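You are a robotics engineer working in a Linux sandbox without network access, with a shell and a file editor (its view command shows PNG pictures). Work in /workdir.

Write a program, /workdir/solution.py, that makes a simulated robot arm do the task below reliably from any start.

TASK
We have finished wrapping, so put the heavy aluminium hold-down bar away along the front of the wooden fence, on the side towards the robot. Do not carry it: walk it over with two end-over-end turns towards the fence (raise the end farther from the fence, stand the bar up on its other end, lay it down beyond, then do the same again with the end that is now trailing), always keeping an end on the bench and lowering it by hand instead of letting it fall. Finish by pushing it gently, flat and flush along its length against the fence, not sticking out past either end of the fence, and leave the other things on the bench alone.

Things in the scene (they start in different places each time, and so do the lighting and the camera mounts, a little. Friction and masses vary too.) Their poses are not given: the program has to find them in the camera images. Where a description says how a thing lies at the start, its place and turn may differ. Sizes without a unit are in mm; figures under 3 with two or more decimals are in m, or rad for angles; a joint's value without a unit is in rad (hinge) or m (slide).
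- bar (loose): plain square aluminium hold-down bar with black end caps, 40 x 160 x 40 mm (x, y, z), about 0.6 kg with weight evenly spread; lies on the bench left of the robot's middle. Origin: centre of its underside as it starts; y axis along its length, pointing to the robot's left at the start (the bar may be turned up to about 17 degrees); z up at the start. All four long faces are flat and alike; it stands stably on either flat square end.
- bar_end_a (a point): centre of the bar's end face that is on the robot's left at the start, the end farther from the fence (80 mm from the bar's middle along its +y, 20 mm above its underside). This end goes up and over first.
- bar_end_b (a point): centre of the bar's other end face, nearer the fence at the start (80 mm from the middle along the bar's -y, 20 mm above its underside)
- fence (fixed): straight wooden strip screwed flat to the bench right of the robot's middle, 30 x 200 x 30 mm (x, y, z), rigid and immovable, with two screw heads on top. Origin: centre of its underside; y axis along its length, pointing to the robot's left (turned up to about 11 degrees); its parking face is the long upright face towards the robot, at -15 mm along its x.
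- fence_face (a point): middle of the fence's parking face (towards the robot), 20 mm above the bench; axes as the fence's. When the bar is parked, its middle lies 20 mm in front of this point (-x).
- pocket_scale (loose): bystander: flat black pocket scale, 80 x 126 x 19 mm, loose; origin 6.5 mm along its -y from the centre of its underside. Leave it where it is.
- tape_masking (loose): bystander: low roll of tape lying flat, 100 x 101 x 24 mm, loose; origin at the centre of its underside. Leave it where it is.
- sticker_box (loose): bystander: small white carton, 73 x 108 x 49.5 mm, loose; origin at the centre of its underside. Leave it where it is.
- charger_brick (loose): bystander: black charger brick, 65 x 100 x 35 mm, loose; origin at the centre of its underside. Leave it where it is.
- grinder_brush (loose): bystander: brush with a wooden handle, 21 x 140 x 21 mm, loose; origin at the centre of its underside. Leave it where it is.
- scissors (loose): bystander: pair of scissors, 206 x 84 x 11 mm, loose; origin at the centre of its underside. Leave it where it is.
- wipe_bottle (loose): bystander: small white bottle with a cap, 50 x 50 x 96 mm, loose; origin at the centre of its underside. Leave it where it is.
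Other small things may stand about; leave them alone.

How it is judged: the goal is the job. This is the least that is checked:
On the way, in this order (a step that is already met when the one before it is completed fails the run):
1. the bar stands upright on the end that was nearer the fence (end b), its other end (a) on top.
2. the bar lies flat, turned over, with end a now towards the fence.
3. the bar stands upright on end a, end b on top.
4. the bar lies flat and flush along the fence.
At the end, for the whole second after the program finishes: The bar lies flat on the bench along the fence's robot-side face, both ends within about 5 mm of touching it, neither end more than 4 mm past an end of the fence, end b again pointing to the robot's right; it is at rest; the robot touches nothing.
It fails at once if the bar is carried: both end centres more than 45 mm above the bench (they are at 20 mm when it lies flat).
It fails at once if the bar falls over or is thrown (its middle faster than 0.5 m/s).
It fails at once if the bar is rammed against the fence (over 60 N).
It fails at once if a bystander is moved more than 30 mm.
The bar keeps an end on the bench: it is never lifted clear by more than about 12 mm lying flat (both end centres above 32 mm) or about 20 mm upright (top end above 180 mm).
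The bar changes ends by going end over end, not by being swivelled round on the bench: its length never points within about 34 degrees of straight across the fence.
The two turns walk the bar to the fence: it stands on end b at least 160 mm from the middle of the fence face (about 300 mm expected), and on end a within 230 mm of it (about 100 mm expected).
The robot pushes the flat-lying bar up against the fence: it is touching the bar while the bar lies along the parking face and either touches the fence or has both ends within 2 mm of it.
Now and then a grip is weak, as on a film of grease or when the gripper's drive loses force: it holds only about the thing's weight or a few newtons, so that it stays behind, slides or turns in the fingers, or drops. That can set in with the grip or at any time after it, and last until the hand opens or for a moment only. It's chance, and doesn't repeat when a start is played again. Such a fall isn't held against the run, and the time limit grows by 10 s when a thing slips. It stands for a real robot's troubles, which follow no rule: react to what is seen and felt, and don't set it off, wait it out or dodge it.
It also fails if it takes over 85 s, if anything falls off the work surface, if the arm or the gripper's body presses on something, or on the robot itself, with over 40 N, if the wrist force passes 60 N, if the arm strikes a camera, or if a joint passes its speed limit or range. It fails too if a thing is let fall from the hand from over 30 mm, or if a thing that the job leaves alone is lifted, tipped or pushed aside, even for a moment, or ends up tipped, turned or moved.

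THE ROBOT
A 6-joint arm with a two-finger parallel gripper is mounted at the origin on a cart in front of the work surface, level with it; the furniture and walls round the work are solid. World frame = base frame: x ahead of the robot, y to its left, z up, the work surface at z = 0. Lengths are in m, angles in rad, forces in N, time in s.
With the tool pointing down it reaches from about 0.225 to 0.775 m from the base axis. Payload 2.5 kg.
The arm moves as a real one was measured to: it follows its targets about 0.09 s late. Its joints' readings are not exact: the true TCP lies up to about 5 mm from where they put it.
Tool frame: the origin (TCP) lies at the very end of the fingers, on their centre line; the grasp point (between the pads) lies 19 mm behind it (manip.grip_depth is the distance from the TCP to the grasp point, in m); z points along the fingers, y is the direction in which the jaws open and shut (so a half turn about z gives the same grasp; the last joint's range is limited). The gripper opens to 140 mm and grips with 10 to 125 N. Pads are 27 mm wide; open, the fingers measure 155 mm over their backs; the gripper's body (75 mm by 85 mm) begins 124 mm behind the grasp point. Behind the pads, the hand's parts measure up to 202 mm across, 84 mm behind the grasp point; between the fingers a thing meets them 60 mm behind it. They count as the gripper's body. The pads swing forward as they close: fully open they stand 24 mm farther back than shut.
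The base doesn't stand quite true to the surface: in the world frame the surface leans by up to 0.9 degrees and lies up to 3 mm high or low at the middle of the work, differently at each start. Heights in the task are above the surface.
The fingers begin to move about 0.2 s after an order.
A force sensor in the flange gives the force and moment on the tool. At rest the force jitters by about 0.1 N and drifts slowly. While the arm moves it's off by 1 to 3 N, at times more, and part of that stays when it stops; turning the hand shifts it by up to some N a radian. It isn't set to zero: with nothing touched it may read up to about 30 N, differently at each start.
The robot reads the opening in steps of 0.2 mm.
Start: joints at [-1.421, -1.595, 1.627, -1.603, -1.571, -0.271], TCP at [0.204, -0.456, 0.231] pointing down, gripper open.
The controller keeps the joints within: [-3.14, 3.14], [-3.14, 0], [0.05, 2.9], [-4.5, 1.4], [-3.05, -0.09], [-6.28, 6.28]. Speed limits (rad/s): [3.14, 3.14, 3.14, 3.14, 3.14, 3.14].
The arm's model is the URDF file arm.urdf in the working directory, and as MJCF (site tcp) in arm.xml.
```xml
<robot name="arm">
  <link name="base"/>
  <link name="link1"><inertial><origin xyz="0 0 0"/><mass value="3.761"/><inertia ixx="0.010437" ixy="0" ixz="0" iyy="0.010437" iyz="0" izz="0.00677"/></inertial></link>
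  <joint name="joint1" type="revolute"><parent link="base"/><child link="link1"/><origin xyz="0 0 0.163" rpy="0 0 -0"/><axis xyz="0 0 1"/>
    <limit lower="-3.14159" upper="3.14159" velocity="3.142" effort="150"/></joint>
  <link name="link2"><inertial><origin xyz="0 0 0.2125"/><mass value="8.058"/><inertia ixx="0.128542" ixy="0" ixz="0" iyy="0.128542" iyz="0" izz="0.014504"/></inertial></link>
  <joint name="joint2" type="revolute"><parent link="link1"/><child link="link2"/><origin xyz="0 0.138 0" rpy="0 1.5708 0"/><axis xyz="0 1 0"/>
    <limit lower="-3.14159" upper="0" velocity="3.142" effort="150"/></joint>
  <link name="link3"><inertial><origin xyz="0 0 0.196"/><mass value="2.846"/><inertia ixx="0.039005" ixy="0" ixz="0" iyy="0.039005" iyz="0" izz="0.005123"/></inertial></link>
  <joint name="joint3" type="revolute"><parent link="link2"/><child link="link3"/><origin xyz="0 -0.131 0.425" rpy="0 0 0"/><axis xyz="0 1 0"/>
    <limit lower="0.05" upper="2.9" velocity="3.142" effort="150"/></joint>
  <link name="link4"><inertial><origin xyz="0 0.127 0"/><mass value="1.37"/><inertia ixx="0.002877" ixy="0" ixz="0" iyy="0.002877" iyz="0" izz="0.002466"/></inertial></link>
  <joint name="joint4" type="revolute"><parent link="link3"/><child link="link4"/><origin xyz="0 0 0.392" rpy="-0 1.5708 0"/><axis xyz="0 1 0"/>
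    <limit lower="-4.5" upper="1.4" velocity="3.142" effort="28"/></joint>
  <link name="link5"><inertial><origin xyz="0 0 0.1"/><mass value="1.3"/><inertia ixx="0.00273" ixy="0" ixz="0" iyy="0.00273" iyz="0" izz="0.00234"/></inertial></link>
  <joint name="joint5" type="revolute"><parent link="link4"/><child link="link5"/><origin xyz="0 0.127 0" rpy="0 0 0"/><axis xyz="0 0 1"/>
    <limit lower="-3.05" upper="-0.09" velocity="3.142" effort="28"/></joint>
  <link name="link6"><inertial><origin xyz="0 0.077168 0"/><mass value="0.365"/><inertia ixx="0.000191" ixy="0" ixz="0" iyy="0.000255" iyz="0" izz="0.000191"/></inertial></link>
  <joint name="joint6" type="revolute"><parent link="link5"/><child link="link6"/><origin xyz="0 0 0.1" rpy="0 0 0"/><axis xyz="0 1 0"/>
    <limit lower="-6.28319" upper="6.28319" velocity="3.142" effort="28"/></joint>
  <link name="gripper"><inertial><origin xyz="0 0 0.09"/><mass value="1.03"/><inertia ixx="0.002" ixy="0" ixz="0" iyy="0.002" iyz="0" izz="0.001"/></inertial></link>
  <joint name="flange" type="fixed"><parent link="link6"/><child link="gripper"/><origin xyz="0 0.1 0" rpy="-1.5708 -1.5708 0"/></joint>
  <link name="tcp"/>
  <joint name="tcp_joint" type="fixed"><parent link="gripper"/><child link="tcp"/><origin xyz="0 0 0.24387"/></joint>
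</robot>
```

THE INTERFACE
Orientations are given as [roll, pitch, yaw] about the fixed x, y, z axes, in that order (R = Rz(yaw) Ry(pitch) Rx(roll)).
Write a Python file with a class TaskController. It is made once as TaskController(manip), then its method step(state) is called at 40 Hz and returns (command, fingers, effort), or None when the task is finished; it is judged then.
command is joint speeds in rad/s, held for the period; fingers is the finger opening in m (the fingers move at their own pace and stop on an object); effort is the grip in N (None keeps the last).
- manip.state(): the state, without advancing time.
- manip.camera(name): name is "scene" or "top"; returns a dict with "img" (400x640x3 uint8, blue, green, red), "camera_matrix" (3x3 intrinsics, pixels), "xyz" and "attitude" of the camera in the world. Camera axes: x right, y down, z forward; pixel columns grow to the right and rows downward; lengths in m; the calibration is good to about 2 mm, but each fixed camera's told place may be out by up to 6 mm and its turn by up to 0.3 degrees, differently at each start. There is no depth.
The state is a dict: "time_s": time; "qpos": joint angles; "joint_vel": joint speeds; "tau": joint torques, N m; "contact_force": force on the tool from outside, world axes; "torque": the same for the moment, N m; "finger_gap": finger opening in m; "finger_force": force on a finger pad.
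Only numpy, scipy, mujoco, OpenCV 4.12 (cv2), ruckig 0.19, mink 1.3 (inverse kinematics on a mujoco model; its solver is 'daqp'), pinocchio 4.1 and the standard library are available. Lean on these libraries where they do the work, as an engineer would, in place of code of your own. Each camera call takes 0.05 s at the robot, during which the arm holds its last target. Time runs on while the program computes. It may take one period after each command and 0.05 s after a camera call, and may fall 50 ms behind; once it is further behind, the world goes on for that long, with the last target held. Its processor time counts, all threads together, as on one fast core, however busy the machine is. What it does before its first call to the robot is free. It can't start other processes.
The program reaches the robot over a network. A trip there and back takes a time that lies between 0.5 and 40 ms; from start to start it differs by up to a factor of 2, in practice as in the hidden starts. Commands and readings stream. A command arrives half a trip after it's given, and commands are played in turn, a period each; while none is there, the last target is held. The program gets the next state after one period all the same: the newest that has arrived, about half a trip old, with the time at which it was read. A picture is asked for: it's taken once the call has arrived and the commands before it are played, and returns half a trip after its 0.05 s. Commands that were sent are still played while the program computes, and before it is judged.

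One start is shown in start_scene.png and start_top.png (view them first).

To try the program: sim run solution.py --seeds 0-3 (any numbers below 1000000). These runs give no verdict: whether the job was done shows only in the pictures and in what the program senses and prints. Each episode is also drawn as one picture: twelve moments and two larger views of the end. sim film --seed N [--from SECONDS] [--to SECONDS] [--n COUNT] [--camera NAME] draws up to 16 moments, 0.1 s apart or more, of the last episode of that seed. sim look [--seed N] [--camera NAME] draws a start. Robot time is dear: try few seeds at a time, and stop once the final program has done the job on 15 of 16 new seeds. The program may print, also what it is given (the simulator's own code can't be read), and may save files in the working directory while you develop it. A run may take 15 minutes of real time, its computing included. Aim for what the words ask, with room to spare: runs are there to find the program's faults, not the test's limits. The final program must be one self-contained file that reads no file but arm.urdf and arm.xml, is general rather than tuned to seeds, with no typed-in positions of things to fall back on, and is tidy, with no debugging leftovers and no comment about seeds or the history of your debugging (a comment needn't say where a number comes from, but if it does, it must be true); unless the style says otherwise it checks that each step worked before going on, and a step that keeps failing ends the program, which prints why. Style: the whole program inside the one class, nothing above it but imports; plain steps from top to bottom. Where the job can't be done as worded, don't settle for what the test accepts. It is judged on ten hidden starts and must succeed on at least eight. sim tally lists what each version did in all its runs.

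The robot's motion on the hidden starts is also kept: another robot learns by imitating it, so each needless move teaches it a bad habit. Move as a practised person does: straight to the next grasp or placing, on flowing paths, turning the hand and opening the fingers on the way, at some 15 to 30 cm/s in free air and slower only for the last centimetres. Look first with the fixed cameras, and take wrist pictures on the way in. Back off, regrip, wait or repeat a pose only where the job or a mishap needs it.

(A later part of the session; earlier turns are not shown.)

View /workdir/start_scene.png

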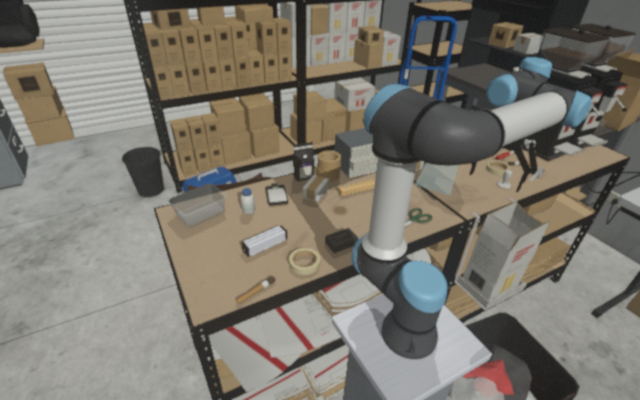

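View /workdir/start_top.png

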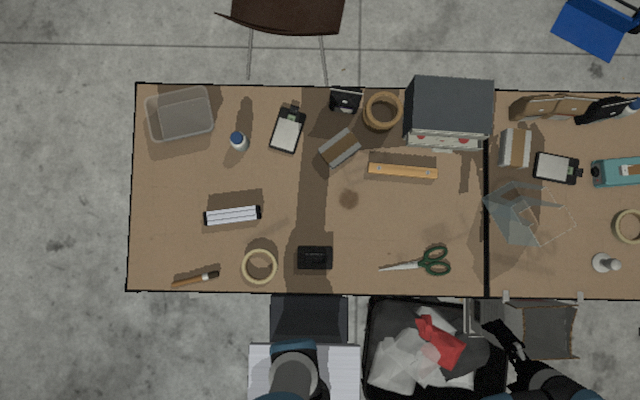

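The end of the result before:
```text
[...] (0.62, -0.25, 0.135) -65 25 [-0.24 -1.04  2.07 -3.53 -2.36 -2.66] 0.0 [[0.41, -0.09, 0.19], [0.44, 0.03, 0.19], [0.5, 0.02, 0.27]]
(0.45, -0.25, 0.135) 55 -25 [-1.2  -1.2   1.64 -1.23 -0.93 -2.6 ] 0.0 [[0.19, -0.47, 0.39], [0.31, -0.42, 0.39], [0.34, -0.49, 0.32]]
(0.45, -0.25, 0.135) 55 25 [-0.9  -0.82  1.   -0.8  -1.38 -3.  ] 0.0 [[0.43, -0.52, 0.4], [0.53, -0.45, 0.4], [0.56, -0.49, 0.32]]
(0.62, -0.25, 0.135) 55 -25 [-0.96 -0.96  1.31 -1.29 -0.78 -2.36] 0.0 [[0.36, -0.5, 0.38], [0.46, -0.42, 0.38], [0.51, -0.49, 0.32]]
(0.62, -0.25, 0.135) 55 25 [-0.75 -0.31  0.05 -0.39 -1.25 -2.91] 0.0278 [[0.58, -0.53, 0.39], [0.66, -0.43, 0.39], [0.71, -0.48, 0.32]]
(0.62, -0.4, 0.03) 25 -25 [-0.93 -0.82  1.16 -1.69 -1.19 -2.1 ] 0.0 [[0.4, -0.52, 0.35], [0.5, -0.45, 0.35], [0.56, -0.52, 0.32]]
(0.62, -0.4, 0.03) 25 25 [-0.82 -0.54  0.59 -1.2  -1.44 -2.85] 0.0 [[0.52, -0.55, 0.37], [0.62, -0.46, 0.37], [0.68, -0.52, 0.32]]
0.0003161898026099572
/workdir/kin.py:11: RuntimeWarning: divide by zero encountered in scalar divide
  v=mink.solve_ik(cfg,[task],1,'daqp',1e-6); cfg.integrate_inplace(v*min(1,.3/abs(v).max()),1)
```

```bash
cd /workdir; cat > solution.py <<'E'
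import cv2
import mink
import mujoco
import numpy as np
import ruckig
from scipy.interpolate import BSpline
from scipy.ndimage import map_coordinates
from scipy.optimize import least_squares
from scipy.spatial.transform import Rotation


class TaskController:
    DT = 0.025
    UP = np.array([0.0, 0.0, 1.0])
    BAR = np.array([0.160, 0.040, 0.040])
    FENCE = np.array([0.200, 0.030, 0.030])
    ALONG = 0.136
    ABOVE = 0.033
    OPEN = 0.074
    GRIP = 100.0
    GAP = 0.032
    TILTS = np.radians([35.0, 33.0, 35.0, 25.0])
    MAP_ORIGIN = np.array([0.25, -0.55])
    MAP_SHAPE = (150, 275)
    CELL = 0.004

    class Failure(Exception):
        pass

    def __init__(self, manip):
        self.manip = manip
        self.arm = mink.Configuration(mujoco.MjModel.from_xml_path("arm.xml"))
        self.tcp_task = mink.FrameTask("tcp", "site", 1.0, 1.0, lm_damping=1e-3)
        self.fingers = 0.14
        self.state = None
        self.script = self.run()

    def step(self, state):
        self.state = state
        try:
            return next(self.script, None)
        except self.Failure as why:
            print("Stopped:", why)
            return None

    def run(self):
        self.take_over()
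        view = self.look("top")
        bar = self.find(view, self.BAR, +1)
        self.fence = self.find(view, self.FENCE, -1)
        self.map_obstacles(view, bar)
        stations, tilts = self.plan(0, bar)
        print(self.fence.round(3), stations.round(3), np.degrees(tilts).round())
        for k in range(4):
            grasp = self.turn_pose(k, stations[k], stations[k + 1], tilts[k], 0.0)
            self.mark(f'reach{k}')
            if k == 0:
                self.fingers = self.OPEN
                yield from self.move([self.hand + (grasp - self.hand) * [.5, .5, 0, .6, .6], self.backed(grasp, .2), self.backed(grasp, .07), grasp])
            elif k == 2:
                yield from self.move([self.backed(self.hand, .06), self.backed(grasp, .06), grasp])
            else:
                yield from self.move([grasp])
            self.mark(f'close{k}')
            yield from self.wait(.1)
            self.tare = self.state['contact_force'].copy()
            self.fingers = 0.0
            yield from self.wait(.8)
            self.snap(f'g{k}')
            self.mark(f'turn{k}')
            dz = 0.0
            for t in list(self.timing(1.0, .6, 1.2)) + [1.0] * 16:
                fz = (self.state['contact_force'] - self.tare)[2]
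                dz += np.clip(.0006 * (fz - 2.0), -.02, .02) * self.DT
                self.dz = dz
                yield self.servo(self.turn_pose(k, stations[k], stations[k + 1], tilts[k], t) + [0, 0, dz, 0, 0])
            self.snap(f't{k}')
            self.mark(f'open{k}')
            self.fingers = self.OPEN if k < 3 else .056
            yield from self.wait(.6)
        self.mark('push')
        ahead = self.left_of(self.fence[2])
        start = np.r_[stations[4][:2], .032, self.fence[2], 0] - np.r_[ahead * .045, 0, 0]
        self.fingers = 0.056
        pts = [self.backed(self.hand, .06), self.backed(start, .07), start]
        yield from self.move(pts[:1])
        self.fingers = 0
        yield from self.move(pts[1:])
        yield from self.wait(.2)
        self.tare = self.state['contact_force'].copy()
        self.mark('pushing')
        for i in range(200):
            f = -(self.state['contact_force'] - self.tare) @ ahead
            if f > 12: break
            yield self.servo(self.hand + np.r_[ahead * .015 * self.DT, 0, 0])
        yield from self.wait(.4)
        self.snap('p')
        self.mark('away')
        yield from self.move([self.hand - np.r_[ahead * .02, 0, 0], self.backed(self.hand - np.r_[ahead * .02, 0, 0], .08)])
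        yield from self.wait(.2)
        self.snap('e')

    def mark(self, name): pass
    def snap(self, name): pass

    # ---- planning

    def plan(self, first, start):
        goal = self.fence - np.r_[self.left_of(self.fence[2])[:2] * (0.035 + self.GAP), 0]
        face = self.fence[:2] - 0.015 * self.left_of(self.fence[2])[:2]
        count = 4 - first
        t = np.linspace(0, 1, 7)

        def unpack(x):
            stations = np.vstack([np.tile(start, (first + 1, 1)), x[count:].reshape(-1, 3), goal])
            return stations, np.r_[self.TILTS[:first], x[:count]]

        def cost(x):
            stations, tilts = unpack(x)
            terms = [0.15 * (tilts - self.TILTS)]
            for k in range(first, 4):
                a, b = stations[k], stations[k + 1]
                hand = self.turn_pose(k, a, b, tilts[k], t)
                foot = self.foot(k, a, b, t)
                ahead, left = self.ahead_of(hand[:, 3])[:, :2], self.left_of(hand[:, 3])[:, :2]
                low = hand[:, 2] < 0.1
                spots = [foot, (foot + hand[:, :2]) / 2, hand[:, :2] + 0.022 * left, hand[:, :2] - 0.022 * left]
                room = self.clearance(np.stack(spots))
                terms += [foot[-1] - foot[0], [0.08 * (b[2] - a[2])],
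                          4 * np.maximum(0.048 - room[0], 0),
                          4 * np.maximum(0.048 - room[1], 0) * low,
                          4 * (np.maximum(0.036 - room[2:], 0) * low).ravel(),
                          self.strain(hand)]
            if first == 0:
                terms.append([10 * max(0.19 - np.linalg.norm(stations[1, :2] - face), 0)])
            if first <= 2:
                terms.append([10 * max(np.linalg.norm(stations[3, :2] - face) - 0.19, 0)])
            return np.concatenate(terms)

        guess = np.r_[self.TILTS[first:], np.linspace(start, goal, count + 1)[1:-1].ravel()]
        return unpack(least_squares(cost, guess, diff_step=1e-3, ftol=1e-3, max_nfev=25).x)

    def strain(self, hand):
        back = self.back_of(hand)
        wrist = hand[:, :3] + (0.34387 - self.manip.grip_depth) * back
        pan = np.arctan2(wrist[:, 1], wrist[:, 0]) - np.arcsin(0.134 / np.maximum(np.hypot(wrist[:, 0], wrist[:, 1]), 0.14))
        shoulder_axis = self.left_of(pan)
        link = np.cross(shoulder_axis, back)
        sine = np.linalg.norm(link, axis=1)
        forearm_end = wrist - 0.1 * link / sine[:, None] - 0.134 * shoulder_axis
        reach = np.linalg.norm(forearm_end - 0.163 * self.UP, axis=1)
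        return np.r_[10 * np.maximum(reach - 0.785, 0), np.maximum(0.45 - sine, 0)]

    def slid(self, k, t):
        flatness = np.clip((t if k % 2 == 0 else 1 - t) / 0.7, 0, 1)
        share = flatness ** 2 * (3 - 2 * flatness)
        return np.asarray(share if k % 2 == 0 else 1 - share)

    def foot(self, k, a, b, t):
        reach_a, reach_b = (0.08, 0.02) if k % 2 == 0 else (0.02, 0.08)
        start = a[:2] + reach_a * self.ahead_of(a[2])[:2]
        end = b[:2] - reach_b * self.ahead_of(b[2])[:2]
        return start + self.slid(k, t)[..., None] * (end - start)

    def turn_pose(self, k, a, b, tilt, t):
        side, rise = (-1, t * np.pi / 2) if k % 2 == 0 else (1, (1 - t) * np.pi / 2)
        heading = a[2] + self.slid(k, t) * (b[2] - a[2])
        out = np.asarray(side * (self.ALONG * np.cos(rise) - self.ABOVE * np.sin(rise)))
        xy = self.foot(k, a, b, t) + out[..., None] * self.ahead_of(heading)[..., :2]
        z = self.ALONG * np.sin(rise) + self.ABOVE * np.cos(rise)
        return np.stack([xy[..., 0], xy[..., 1], z, heading, side * (tilt - rise)], axis=-1)

    @staticmethod
    def ahead_of(heading):
        return np.stack([np.cos(heading), np.sin(heading), 0 * heading], axis=-1)

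    def left_of(self, heading):
        return self.ahead_of(heading + np.pi / 2)

    def back_of(self, hand):
        lean = hand[..., 4:5]
        return np.cos(lean) * self.UP + np.sin(lean) * self.ahead_of(hand[..., 3])

    def backed(self, hand, distance):
        return hand + np.r_[distance * self.back_of(hand), 0, 0]

    # ---- motion

    def take_over(self):
        self.arm.update(np.array(self.state["qpos"]))
        tcp = self.arm.data.site("tcp")
        axes = tcp.xmat.reshape(3, 3)
        self.jaw_sign = 1.0 if axes[0, 1] > 0 else -1.0
        left = self.jaw_sign * axes[:, 1]
        self.hand = np.r_[tcp.xpos - self.manip.grip_depth * axes[:, 2], np.arctan2(left[1], left[0]) - np.pi / 2, 0]

    def servo(self, hand):
        self.hand = hand
        z, y = -self.back_of(hand), self.jaw_sign * self.left_of(hand[3])
        turn = mink.SO3.from_matrix(np.column_stack([np.cross(y, z), y, z]))
        self.tcp_task.set_target(mink.SE3.from_rotation_and_translation(turn, hand[:3] + self.manip.grip_depth * z))
        before = self.arm.q
        for _ in range(2):
            self.arm.integrate_inplace(mink.solve_ik(self.arm, [self.tcp_task], 1.0, "daqp", 1e-6), 1.0)
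        speed = (self.arm.q - before) / self.DT
        speed /= max(1.0, np.abs(speed).max() / 2.6)
        self.arm.update(before + speed * self.DT)
        return speed, self.fingers, self.GRIP

    def timing(self, length, speed, acceleration):
        request = ruckig.InputParameter(1)
        request.target_position = [length]
        request.max_velocity, request.max_acceleration, request.max_jerk = [speed], [acceleration], [5 * acceleration]
        profile = ruckig.Trajectory(1)
        ruckig.Ruckig(1).calculate(request, profile)
        times = np.linspace(0, profile.duration, int(profile.duration / self.DT) + 2)[1:]
        return np.array([profile.at_time(t)[0][0] for t in times])

    def move(self, poses, speed=0.3):
        points = np.vstack([self.hand, *poses])
        degree = min(3, len(poses))
        knots = np.r_[np.zeros(degree), np.linspace(0, 1, len(points) - degree + 1), np.ones(degree)]
        curve = BSpline(knots, points, degree)
        u = np.linspace(0, 1, 200)
        strides = np.linalg.norm(np.diff(curve(u), axis=0) * [1, 1, 1, 0.2, 0.2], axis=1)
        arc = np.r_[0, np.cumsum(strides + 1e-9)]
        for hand in curve(np.interp(self.timing(arc[-1], speed, 0.7), arc, u)):
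            yield self.servo(hand)

    def wait(self, seconds):
        for _ in range(round(seconds / self.DT)):
            yield self.servo(self.hand)

    # ---- vision

    def look(self, name):
        view = dict(self.manip.camera(name))
        view["axes"] = Rotation.from_euler("xyz", view["attitude"]).as_matrix()
        colour = np.log(view["img"].astype(np.float32) + 4)
        bench = self.sample(view, colour, self.grid(0.0)[20:110:3, 40:240:3])
        colour -= np.median(bench.reshape(-1, 3), axis=0)
        view["blue"] = colour[..., 0] - (colour[..., 1] + colour[..., 2]) / 2
        view["bright"] = colour.mean(axis=2)
        return view

    @staticmethod
    def project(view, points):
        rays = (points - view["xyz"]) @ view["axes"] @ np.transpose(view["camera_matrix"])
        return (rays[..., :2] / rays[..., 2:]).astype(np.float32)

    def sample(self, view, image, points):
        return cv2.remap(image, self.project(view, points), None, cv2.INTER_LINEAR)

    def grid(self, height):
        xy = self.MAP_ORIGIN + self.CELL * np.indices(self.MAP_SHAPE).transpose(1, 2, 0)
        return np.dstack([xy, np.full(self.MAP_SHAPE, height)])

    def corners(self, station, size):
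        signs = np.indices((2, 2, 2)).reshape(3, -1).T - [0.5, 0.5, 0]
        axes = np.array([self.ahead_of(station[2]), self.left_of(station[2]), self.UP])
        return np.r_[station[:2], 0] + (signs * size) @ axes

    def find(self, view, size, sign):
        level = 0.3 if sign > 0 else 0.18
        likeness = np.clip(sign * view["blue"] / level, 0, 1)
        plan_view = self.sample(view, likeness, self.grid(size[2]))
        offsets = self.CELL * (np.indices((61, 61)).transpose(1, 2, 0) - 30)
        best = (-np.inf, None)
        for heading in np.radians(np.arange(-180, 0, 5)):
            axes = np.array([self.ahead_of(heading), self.left_of(heading)])[:, :2]
            outside = (np.abs(offsets @ axes.T) - size[:2] / 2).max(axis=2)
            body, rim = outside < 0, (outside > 0.004) & (outside < 0.016)
            score = cv2.filter2D(plan_view, -1, body / body.sum() - rim / rim.sum())
            cell = np.unravel_index(score.argmax(), score.shape)
            if score[cell] > best[0]:
                best = (score[cell], np.r_[self.MAP_ORIGIN + self.CELL * np.array(cell), heading])
        self.score = best[0]
        return self.fit([view], [likeness], lambda station: self.corners(station, size), best[1])

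    def fit(self, views, likenesses, corners, guess):
        patches = []
        for view, likeness in zip(views, likenesses):
            mask = np.zeros(likeness.shape, np.uint8)
            cv2.fillConvexPoly(mask, cv2.convexHull(self.project(view, corners(guess)).round().astype(np.int32)), 1)
            rows, cols = np.nonzero(cv2.dilate(mask, np.ones((9, 9), np.uint8)))
            patches.append((view, np.column_stack([cols, rows]), likeness[rows, cols]))

        def mismatch(x):
            terms = []
            for view, pixels, seen in patches:
                hull = cv2.convexHull(self.project(view, corners(x)))[:, 0].astype(float)
                edges = np.roll(hull, -1, axis=0) - hull
                inward = edges[:, ::-1] * [-1, 1] / np.linalg.norm(edges, axis=1)[:, None]
                depth = (pixels @ inward.T - (hull * inward).sum(axis=1)).min(axis=1)
                terms.append(0.5 + 0.5 * np.tanh(depth / 0.8) - seen)
            return np.concatenate(terms)

        return least_squares(lambda d: mismatch(guess + d - 1), np.ones(len(guess)), diff_step=2e-4, ftol=1e-4, max_nfev=15).x - 1 + guess

    def map_obstacles(self, view, bar):
        odd = (np.abs(cv2.blur(view["blue"], (2, 2))) > 0.12) | (view["bright"] > 0.2)
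        odd = odd.astype(np.uint8)
        outline = cv2.convexHull(self.project(view, self.corners(bar, self.BAR + [0.016, 0.016, 0.004])))
        cv2.fillConvexPoly(odd, outline.round().astype(np.int32), 0)
        _, labels, stats, _ = cv2.connectedComponentsWithStats(odd)
        odd[stats[labels, cv2.CC_STAT_AREA] < 12] = 0
        taken = self.sample(view, odd.astype(np.float32), self.grid(0.015)) > 0.3
        self.room = self.CELL * cv2.distanceTransform((~taken).astype(np.uint8), cv2.DIST_L2, cv2.DIST_MASK_PRECISE)

    def clearance(self, xy):
        cells = np.moveaxis((xy - self.MAP_ORIGIN) / self.CELL, -1, 0)
        return map_coordinates(self.room, cells, output=float, order=1, mode="nearest")
E
cat > off.py <<'E'
import pickle,glob,time,sys,numpy as np,cv2
from solution import TaskController as T
class M:
    grip_depth=.0188
    def __init__(s,d): s.d=d
    def camera(s,n): return s.d[n]
ims=[]
for f in sorted(glob.glob(sys.argv[1])):
    d=pickle.load(open(f,'rb')); c=T(M(d)); t=time.process_time()
    v=c.look('top'); bar=c.find(v,c.BAR,1); s1=c.score; c.fence=c.find(v,c.FENCE,-1); s2=c.score; t1=time.process_time()
    c.map_obstacles(v,bar); S,tl=c.plan(0,bar); t2=time.process_time()
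    print(f,bar.round(3),c.fence.round(3),round(s1,2),round(s2,2),np.degrees(tl).round(),np.degrees(S[:,2]).round(),[int(1e3*np.linalg.norm(c.foot(k,S[k],S[k+1],1.)-c.foot(k,S[k],S[k+1],0.))) for k in range(4)],round(t1-t,2),round(t2-t1,2))
    im=cv2.resize(d['top']['img'],None,fx=2,fy=2,interpolation=cv2.INTER_CUBIC)
    P=lambda p:((c.project(v,p)*2+.5)*16).round().astype(np.int32)
    for p in P(c.grid(.015)[c.room==0]): cv2.circle(im,tuple(int(a) for a in p//16),0,(255,0,255))
    for k in range(5): cv2.polylines(im,[cv2.convexHull(P(c.corners(S[k],c.BAR if k%2==0 else np.array([.04,.04,.001]))))],True,(0,255,0) if k%2==0 else (0,0,255),1,cv2.LINE_AA,4)
    cv2.polylines(im,[cv2.convexHull(P(c.corners(c.fence,c.FENCE)))],True,(255,0,0),1,cv2.LINE_AA,4)
    ims.append(im[200:560,330:960])
while len(ims)%3: ims.append(ims[0]*0)
cv2.imwrite('pics/r.png',np.vstack([np.hstack(ims[i:i+3]) for i in range(0,len(ims),3)]))
E
OMP_NUM_THREADS=1 python off.py 'data/c*.pkl'
```

View /workdir/pics/r.png

```text
data/c00.pkl [ 0.56   0.185 -1.306] [ 0.597 -0.206 -1.606] 0.81 0.83 [35. 33. 35. 25.] [ -75.  -88. -100. -102.  -92.] [6, 6, 5, 5] 0.87 0.35
data/c01.pkl [ 0.508  0.217 -1.815] [ 0.586 -0.156 -1.749] 0.86 0.86 [35. 33. 35. 25.] [-104.  -95.  -89.  -99. -100.] [13, 13, 13, 23] 0.81 0.12
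data/c02.pkl [ 0.578  0.136 -1.866] [ 0.609 -0.25  -1.483] 0.78 0.82 [35. 33. 35. 26.] [-107. -102.  -97.  -94.  -85.] [1, 1, 1, 6] 0.91 0.2
data/c03.pkl [ 0.545  0.219 -1.523] [ 0.661 -0.236 -1.706] 0.84 0.84 [35. 33. 35. 25.] [-87. -85. -86. -97. -98.] [14, 14, 14, 24] 1.06 0.09
data/c04.pkl [ 0.561  0.164 -1.829] [ 0.544 -0.106 -1.705] 0.93 0.51 [35. 33. 35. 25.] [-105. -114. -113. -107.  -98.] [30, 30, 31, 33] 0.88 0.2
data/c05.pkl [ 0.522  0.294 -1.702] [ 0.583 -0.281 -1.755] 0.93 0.67 [35. 33. 35. 25.] [ -98.  -93.  -91.  -98. -101.] [41, 41, 41, 44] 1.07 0.12
data/c06.pkl [ 0.553  0.315 -1.733] [ 0.659 -0.278 -1.441] 0.88 0.85 [35. 33. 35. 27.] [-99. -92. -87. -89. -83.] [51, 52, 52, 51] 0.88 0.11
data/c07.pkl [ 0.48   0.245 -1.643] [ 0.522 -0.156 -1.64 ] 0.77 0.52 [35. 33. 35. 25.] [ -94.  -92.  -93. -106.  -94.] [9, 9, 9, 19] 0.9 0.17
data/c08.pkl [ 0.463  0.243 -1.399] [ 0.597 -0.339 -1.624] 0.94 0.58 [35. 33. 35. 27.] [-80. -82. -85. -93. -93.] [45, 45, 45, 48] 0.92 0.08
data/c09.pkl [ 0.645  0.077 -1.407] [ 0.675 -0.26  -1.405] 0.9 0.9 [35. 33. 35. 26.] [ -81.  -93. -100.  -94.  -80.] [35, 15, 4, 7] 1.02 0.21
data/c10.pkl [ 0.493  0.161 -1.783] [ 0.629 -0.267 -1.436] 0.8 0.84 [35. 33. 35. 26.] [-102.  -89.  -80.  -84.  -82.] [13, 13, 14, 19] 0.88 0.09
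data/c11.pkl [ 0.512  0.147 -1.857] [ 0.606 -0.259 -1.717] 0.78 0.86 [35. 33. 35. 26.] [-106.  -94.  -86.  -96.  -98.] [12, 12, 12, 22] 0.96 0.08
```

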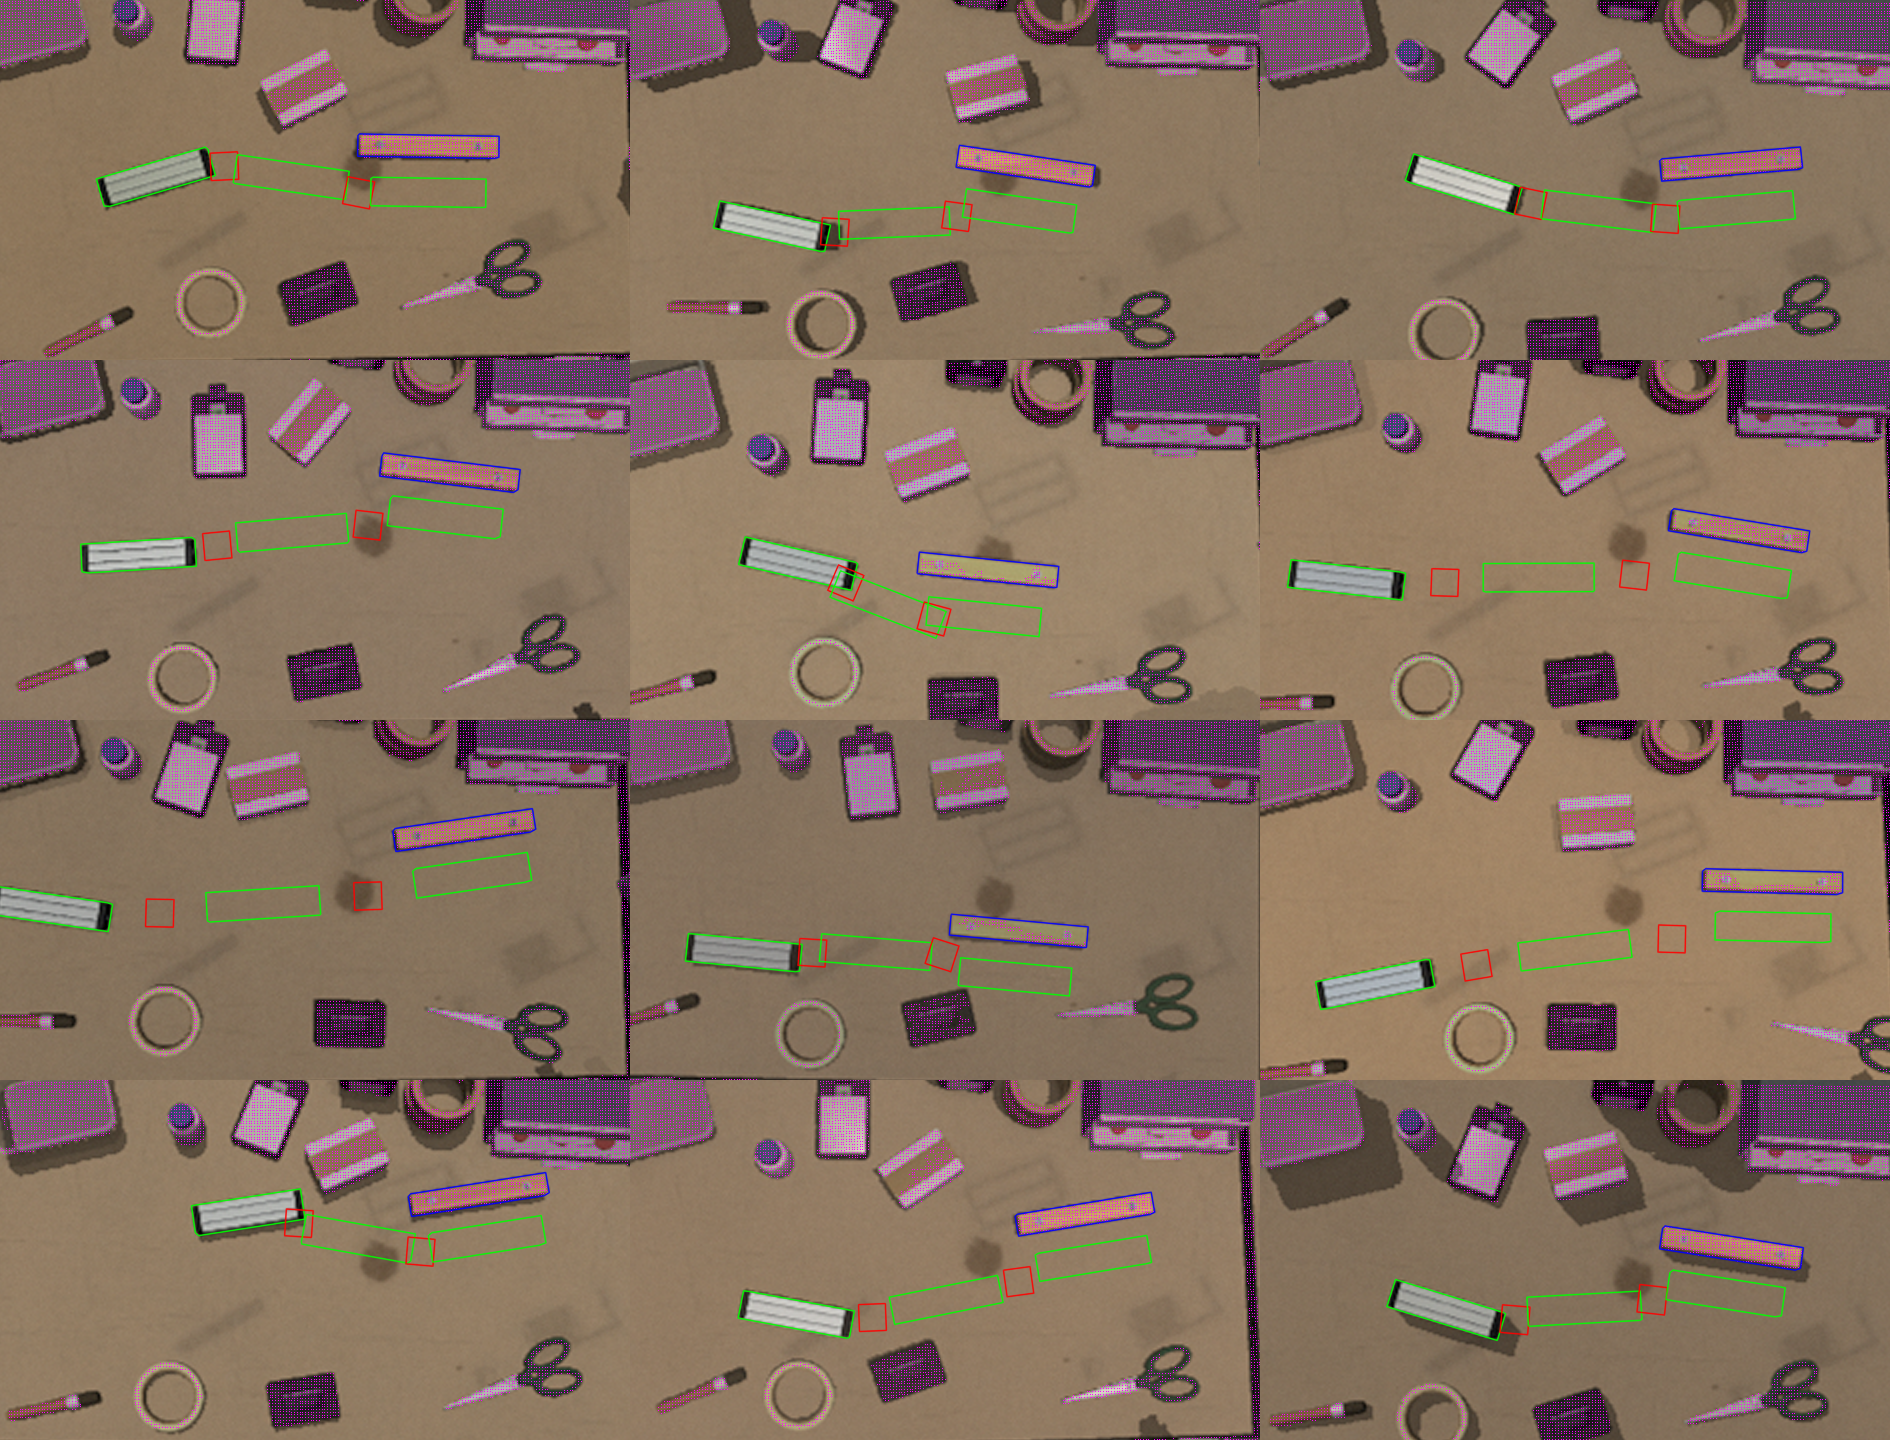

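```bash
cd /workdir; mkdir -p logs; cat > dbg_tail.py <<'E'

import pickle as _p, os as _o
_Base=TaskController
class TaskController(_Base):
    def __init__(s,m):
        super().__init__(m); s.L=[]; s.marks=[]; s.snaps={}; s.dz=0
    def mark(s,n): s.marks.append((n,s.state['time_s']))
    def snap(s,n): s.snaps[n]=dict(top=s.manip.camera('top'),scene=s.manip.camera('scene'),st=s.state,hand=s.hand)
    def step(s,st):
        r=super().step(st)
        s.L.append(dict(st,hand=s.hand.copy(),qc=s.arm.q,dz=s.dz,fing=s.fingers))
        if r is None or len(s.L)%200==0:
            _p.dump(dict(L=s.L,marks=s.marks,snaps=s.snaps),open('/workdir/logs/f%d.pkl'%round(s.fence[0]*1e4),'wb'))
        return r
E
cat solution.py dbg_tail.py > dbg.py; time sim run dbg.py --seeds 1-2; ls logs pics; python -c "import matplotlib"
```

```text
seed 1: ran (37.24 s, 0.56 s of it while the program computed)
  peaks (forces smoothed over 0.04 s; joint_speed as a share of its limit): {'wrist_N': 34.06, 'joint_speed': 0.47}
  printed:
    [ 0.597 -0.206 -1.606] [[ 0.56   0.185 -1.306]
     [ 0.575  0.089 -1.541]
     [ 0.556 -0.008 -1.738]
     [ 0.532 -0.105 -1.784]
     [ 0.53  -0.203 -1.606]] [35. 33. 35. 25.]
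seed 2: ran (38.18 s, 0.39 s of it while the program computed)
  peaks (forces smoothed over 0.04 s; joint_speed as a share of its limit): {'wrist_N': 32.38, 'joint_speed': 0.47}
  printed:
    [ 0.586 -0.156 -1.749] [[ 0.508  0.217 -1.815]
     [ 0.498  0.129 -1.657]
     [ 0.507  0.038 -1.562]
     [ 0.516 -0.053 -1.734]
     [ 0.52  -0.144 -1.749]] [35. 33. 35. 25.]
seed 1 drawn, picture: /workdir/pics/film_14_1.png
seed 2 drawn, picture: /workdir/pics/film_14_2.png
2 run
logs:
f5857.pkl
f5972.pkl

pics:
film_14_1.png
film_14_2.png
look_1.png
r.png
z.png

real	2m27.480s
user	0m0.047s
sys	0m0.014s
Traceback (most recent call last):
  File "<string>", line 1, in <module>
    import matplotlib
ModuleNotFoundError: No module named 'matplotlib'
```

View /workdir/pics/film_14_1.png

```bash
cd /workdir; cat > plot.py <<'E'
import pickle,sys,numpy as np,cv2
def panel(t,ys,lo,hi,name,marks,W=1900,H=230):
    im=np.full((H,W,3),255,np.uint8); X=lambda a:((a-t[0])/(t[-1]-t[0])*(W-50)+45)
    Y=lambda v:H-5-(np.clip(v,lo,hi)-lo)/(hi-lo)*(H-10)
    for v in np.linspace(lo,hi,9):
        cv2.line(im,(45,int(Y(v))),(W,int(Y(v))),(220,220,220)); cv2.putText(im,'%.3g'%v,(0,int(Y(v))+4),0,.4,(0,0,0))
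    for n,a in marks:
        cv2.line(im,(int(X(a)),0),(int(X(a)),H),(180,180,180)); cv2.putText(im,n,(int(X(a)),H-8),0,.4,(0,0,0))
    for y,c in zip(np.atleast_2d(ys.T),[(0,0,255),(0,160,0),(255,0,0),(0,0,0),(200,0,200),(0,180,200)]):
        cv2.polylines(im,[np.column_stack([X(t),Y(y)]).astype(np.int32)],False,c,1,cv2.LINE_AA)
    cv2.putText(im,name,(60,15),0,.5,(0,0,0)); return im
if __name__=='__main__':
  out=[]
  for f in sys.argv[1:]:
    d=pickle.load(open(f,'rb')); L=d['L']; A=lambda k:np.array([l[k] for l in L]); t=A('time_s'); m=d['marks']
    print([(a,round(b,1)) for a,b in m])
    F=A('contact_force');T=A('torque')
    out+=[panel(t,F-F[0],-20,20,'F',m),panel(t,T-T[0],-4,4,'T',m),panel(t,np.column_stack([A('dz')*1e3,A('finger_gap')*1e3-40,A('finger_force')/10,A('hand')[:,4]*10]),-20,20,'dz gap-40 ff/10 lean',m)]
  cv2.imwrite('pics/p.png',np.vstack(out))
E
python plot.py logs/f5972.pkl logs/f5857.pkl
cat > snaps.py <<'E'
import pickle,sys,numpy as np,cv2
d=pickle.load(open(sys.argv[1],'rb')); ims=[]
for n,s in d['snaps'].items():
    im=np.hstack([cv2.resize(s['top']['img'][110:290,170:480],None,fx=1.6,fy=1.6),cv2.resize(s['scene']['img'][130:274,210:430],None,fx=2,fy=2)]); cv2.putText(im,n,(5,20),0,.7,(0,255,255),2); ims.append(im)
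if len(ims)%2: ims.append(ims[0]*0)
cv2.imwrite('pics/s.png',np.vstack([np.hstack(ims[i:i+2]) for i in range(0,len(ims),2)]))
E
python snaps.py logs/f5972.pkl
```

View /workdir/pics/p.png

View /workdir/pics/s.png

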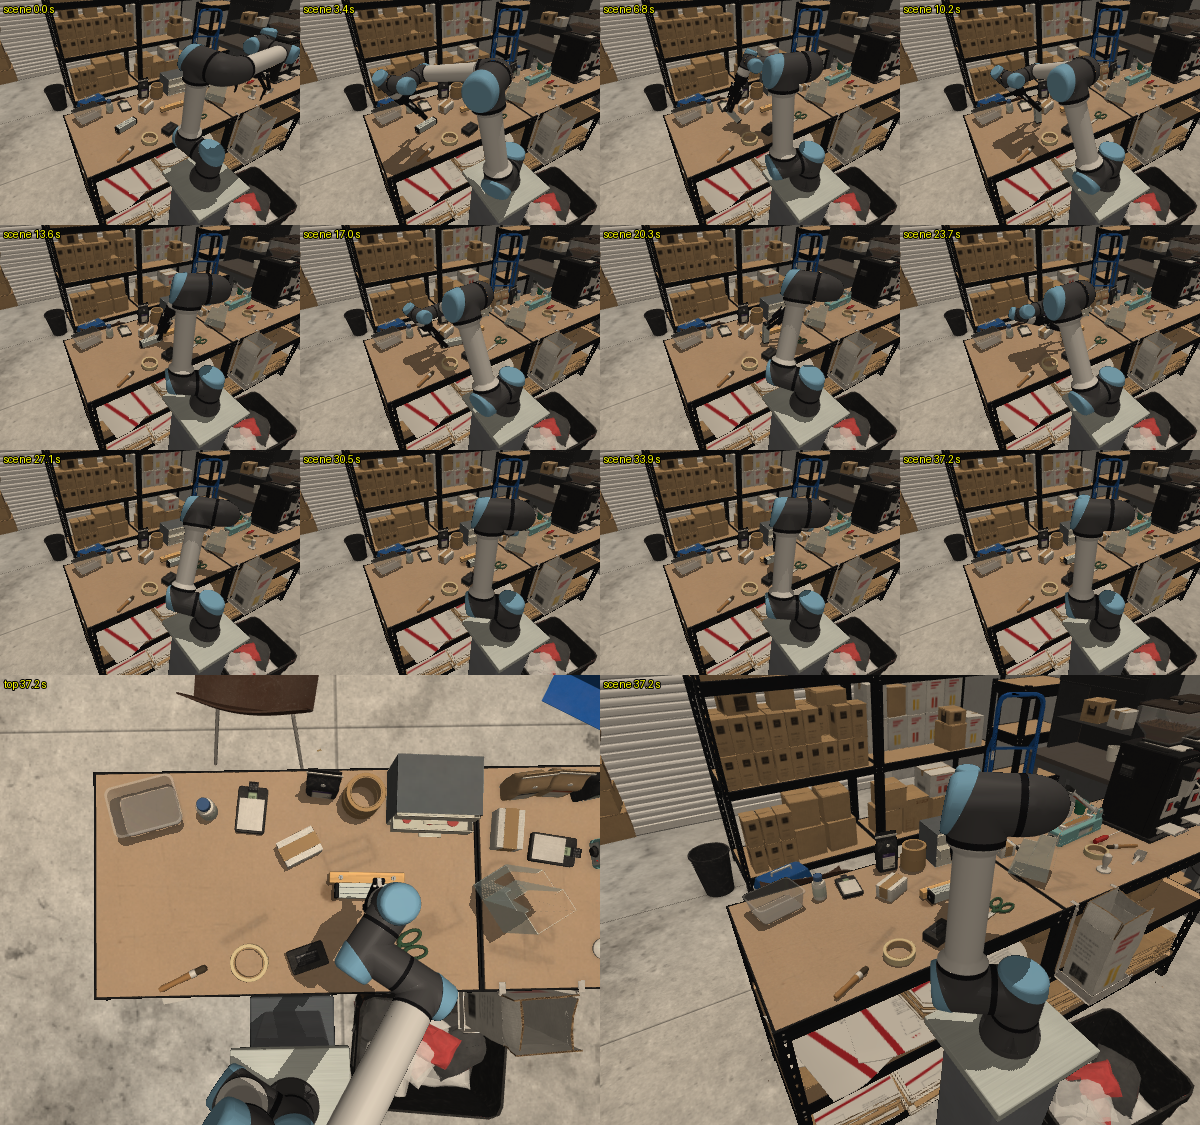

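```text
[('reach0', 0.0), ('close0', 4.2), ('turn0', 5.1), ('open0', 8.0), ('reach1', 8.7), ('close1', 10.7), ('turn1', 11.6), ('open1', 14.5), ('reach2', 15.2), ('close2', 16.9), ('turn2', 17.8), ('open2', 20.7), ('reach3', 21.4), ('close3', 23.5), ('turn3', 24.4), ('open3', 27.3), ('push', 28.0), ('pushing', 30.2), ('away', 34.6)]
[('reach0', 0.0), ('close0', 4.3), ('turn0', 5.2), ('open0', 8.1), ('reach1', 8.8), ('close1', 10.7), ('turn1', 11.6), ('open1', 14.5), ('reach2', 15.2), ('close2', 16.9), ('turn2', 17.8), ('open2', 20.7), ('reach3', 21.4), ('close3', 23.4), ('turn3', 24.3), ('open3', 27.2), ('push', 27.9), ('pushing', 30.1), ('away', 35.5)]
```

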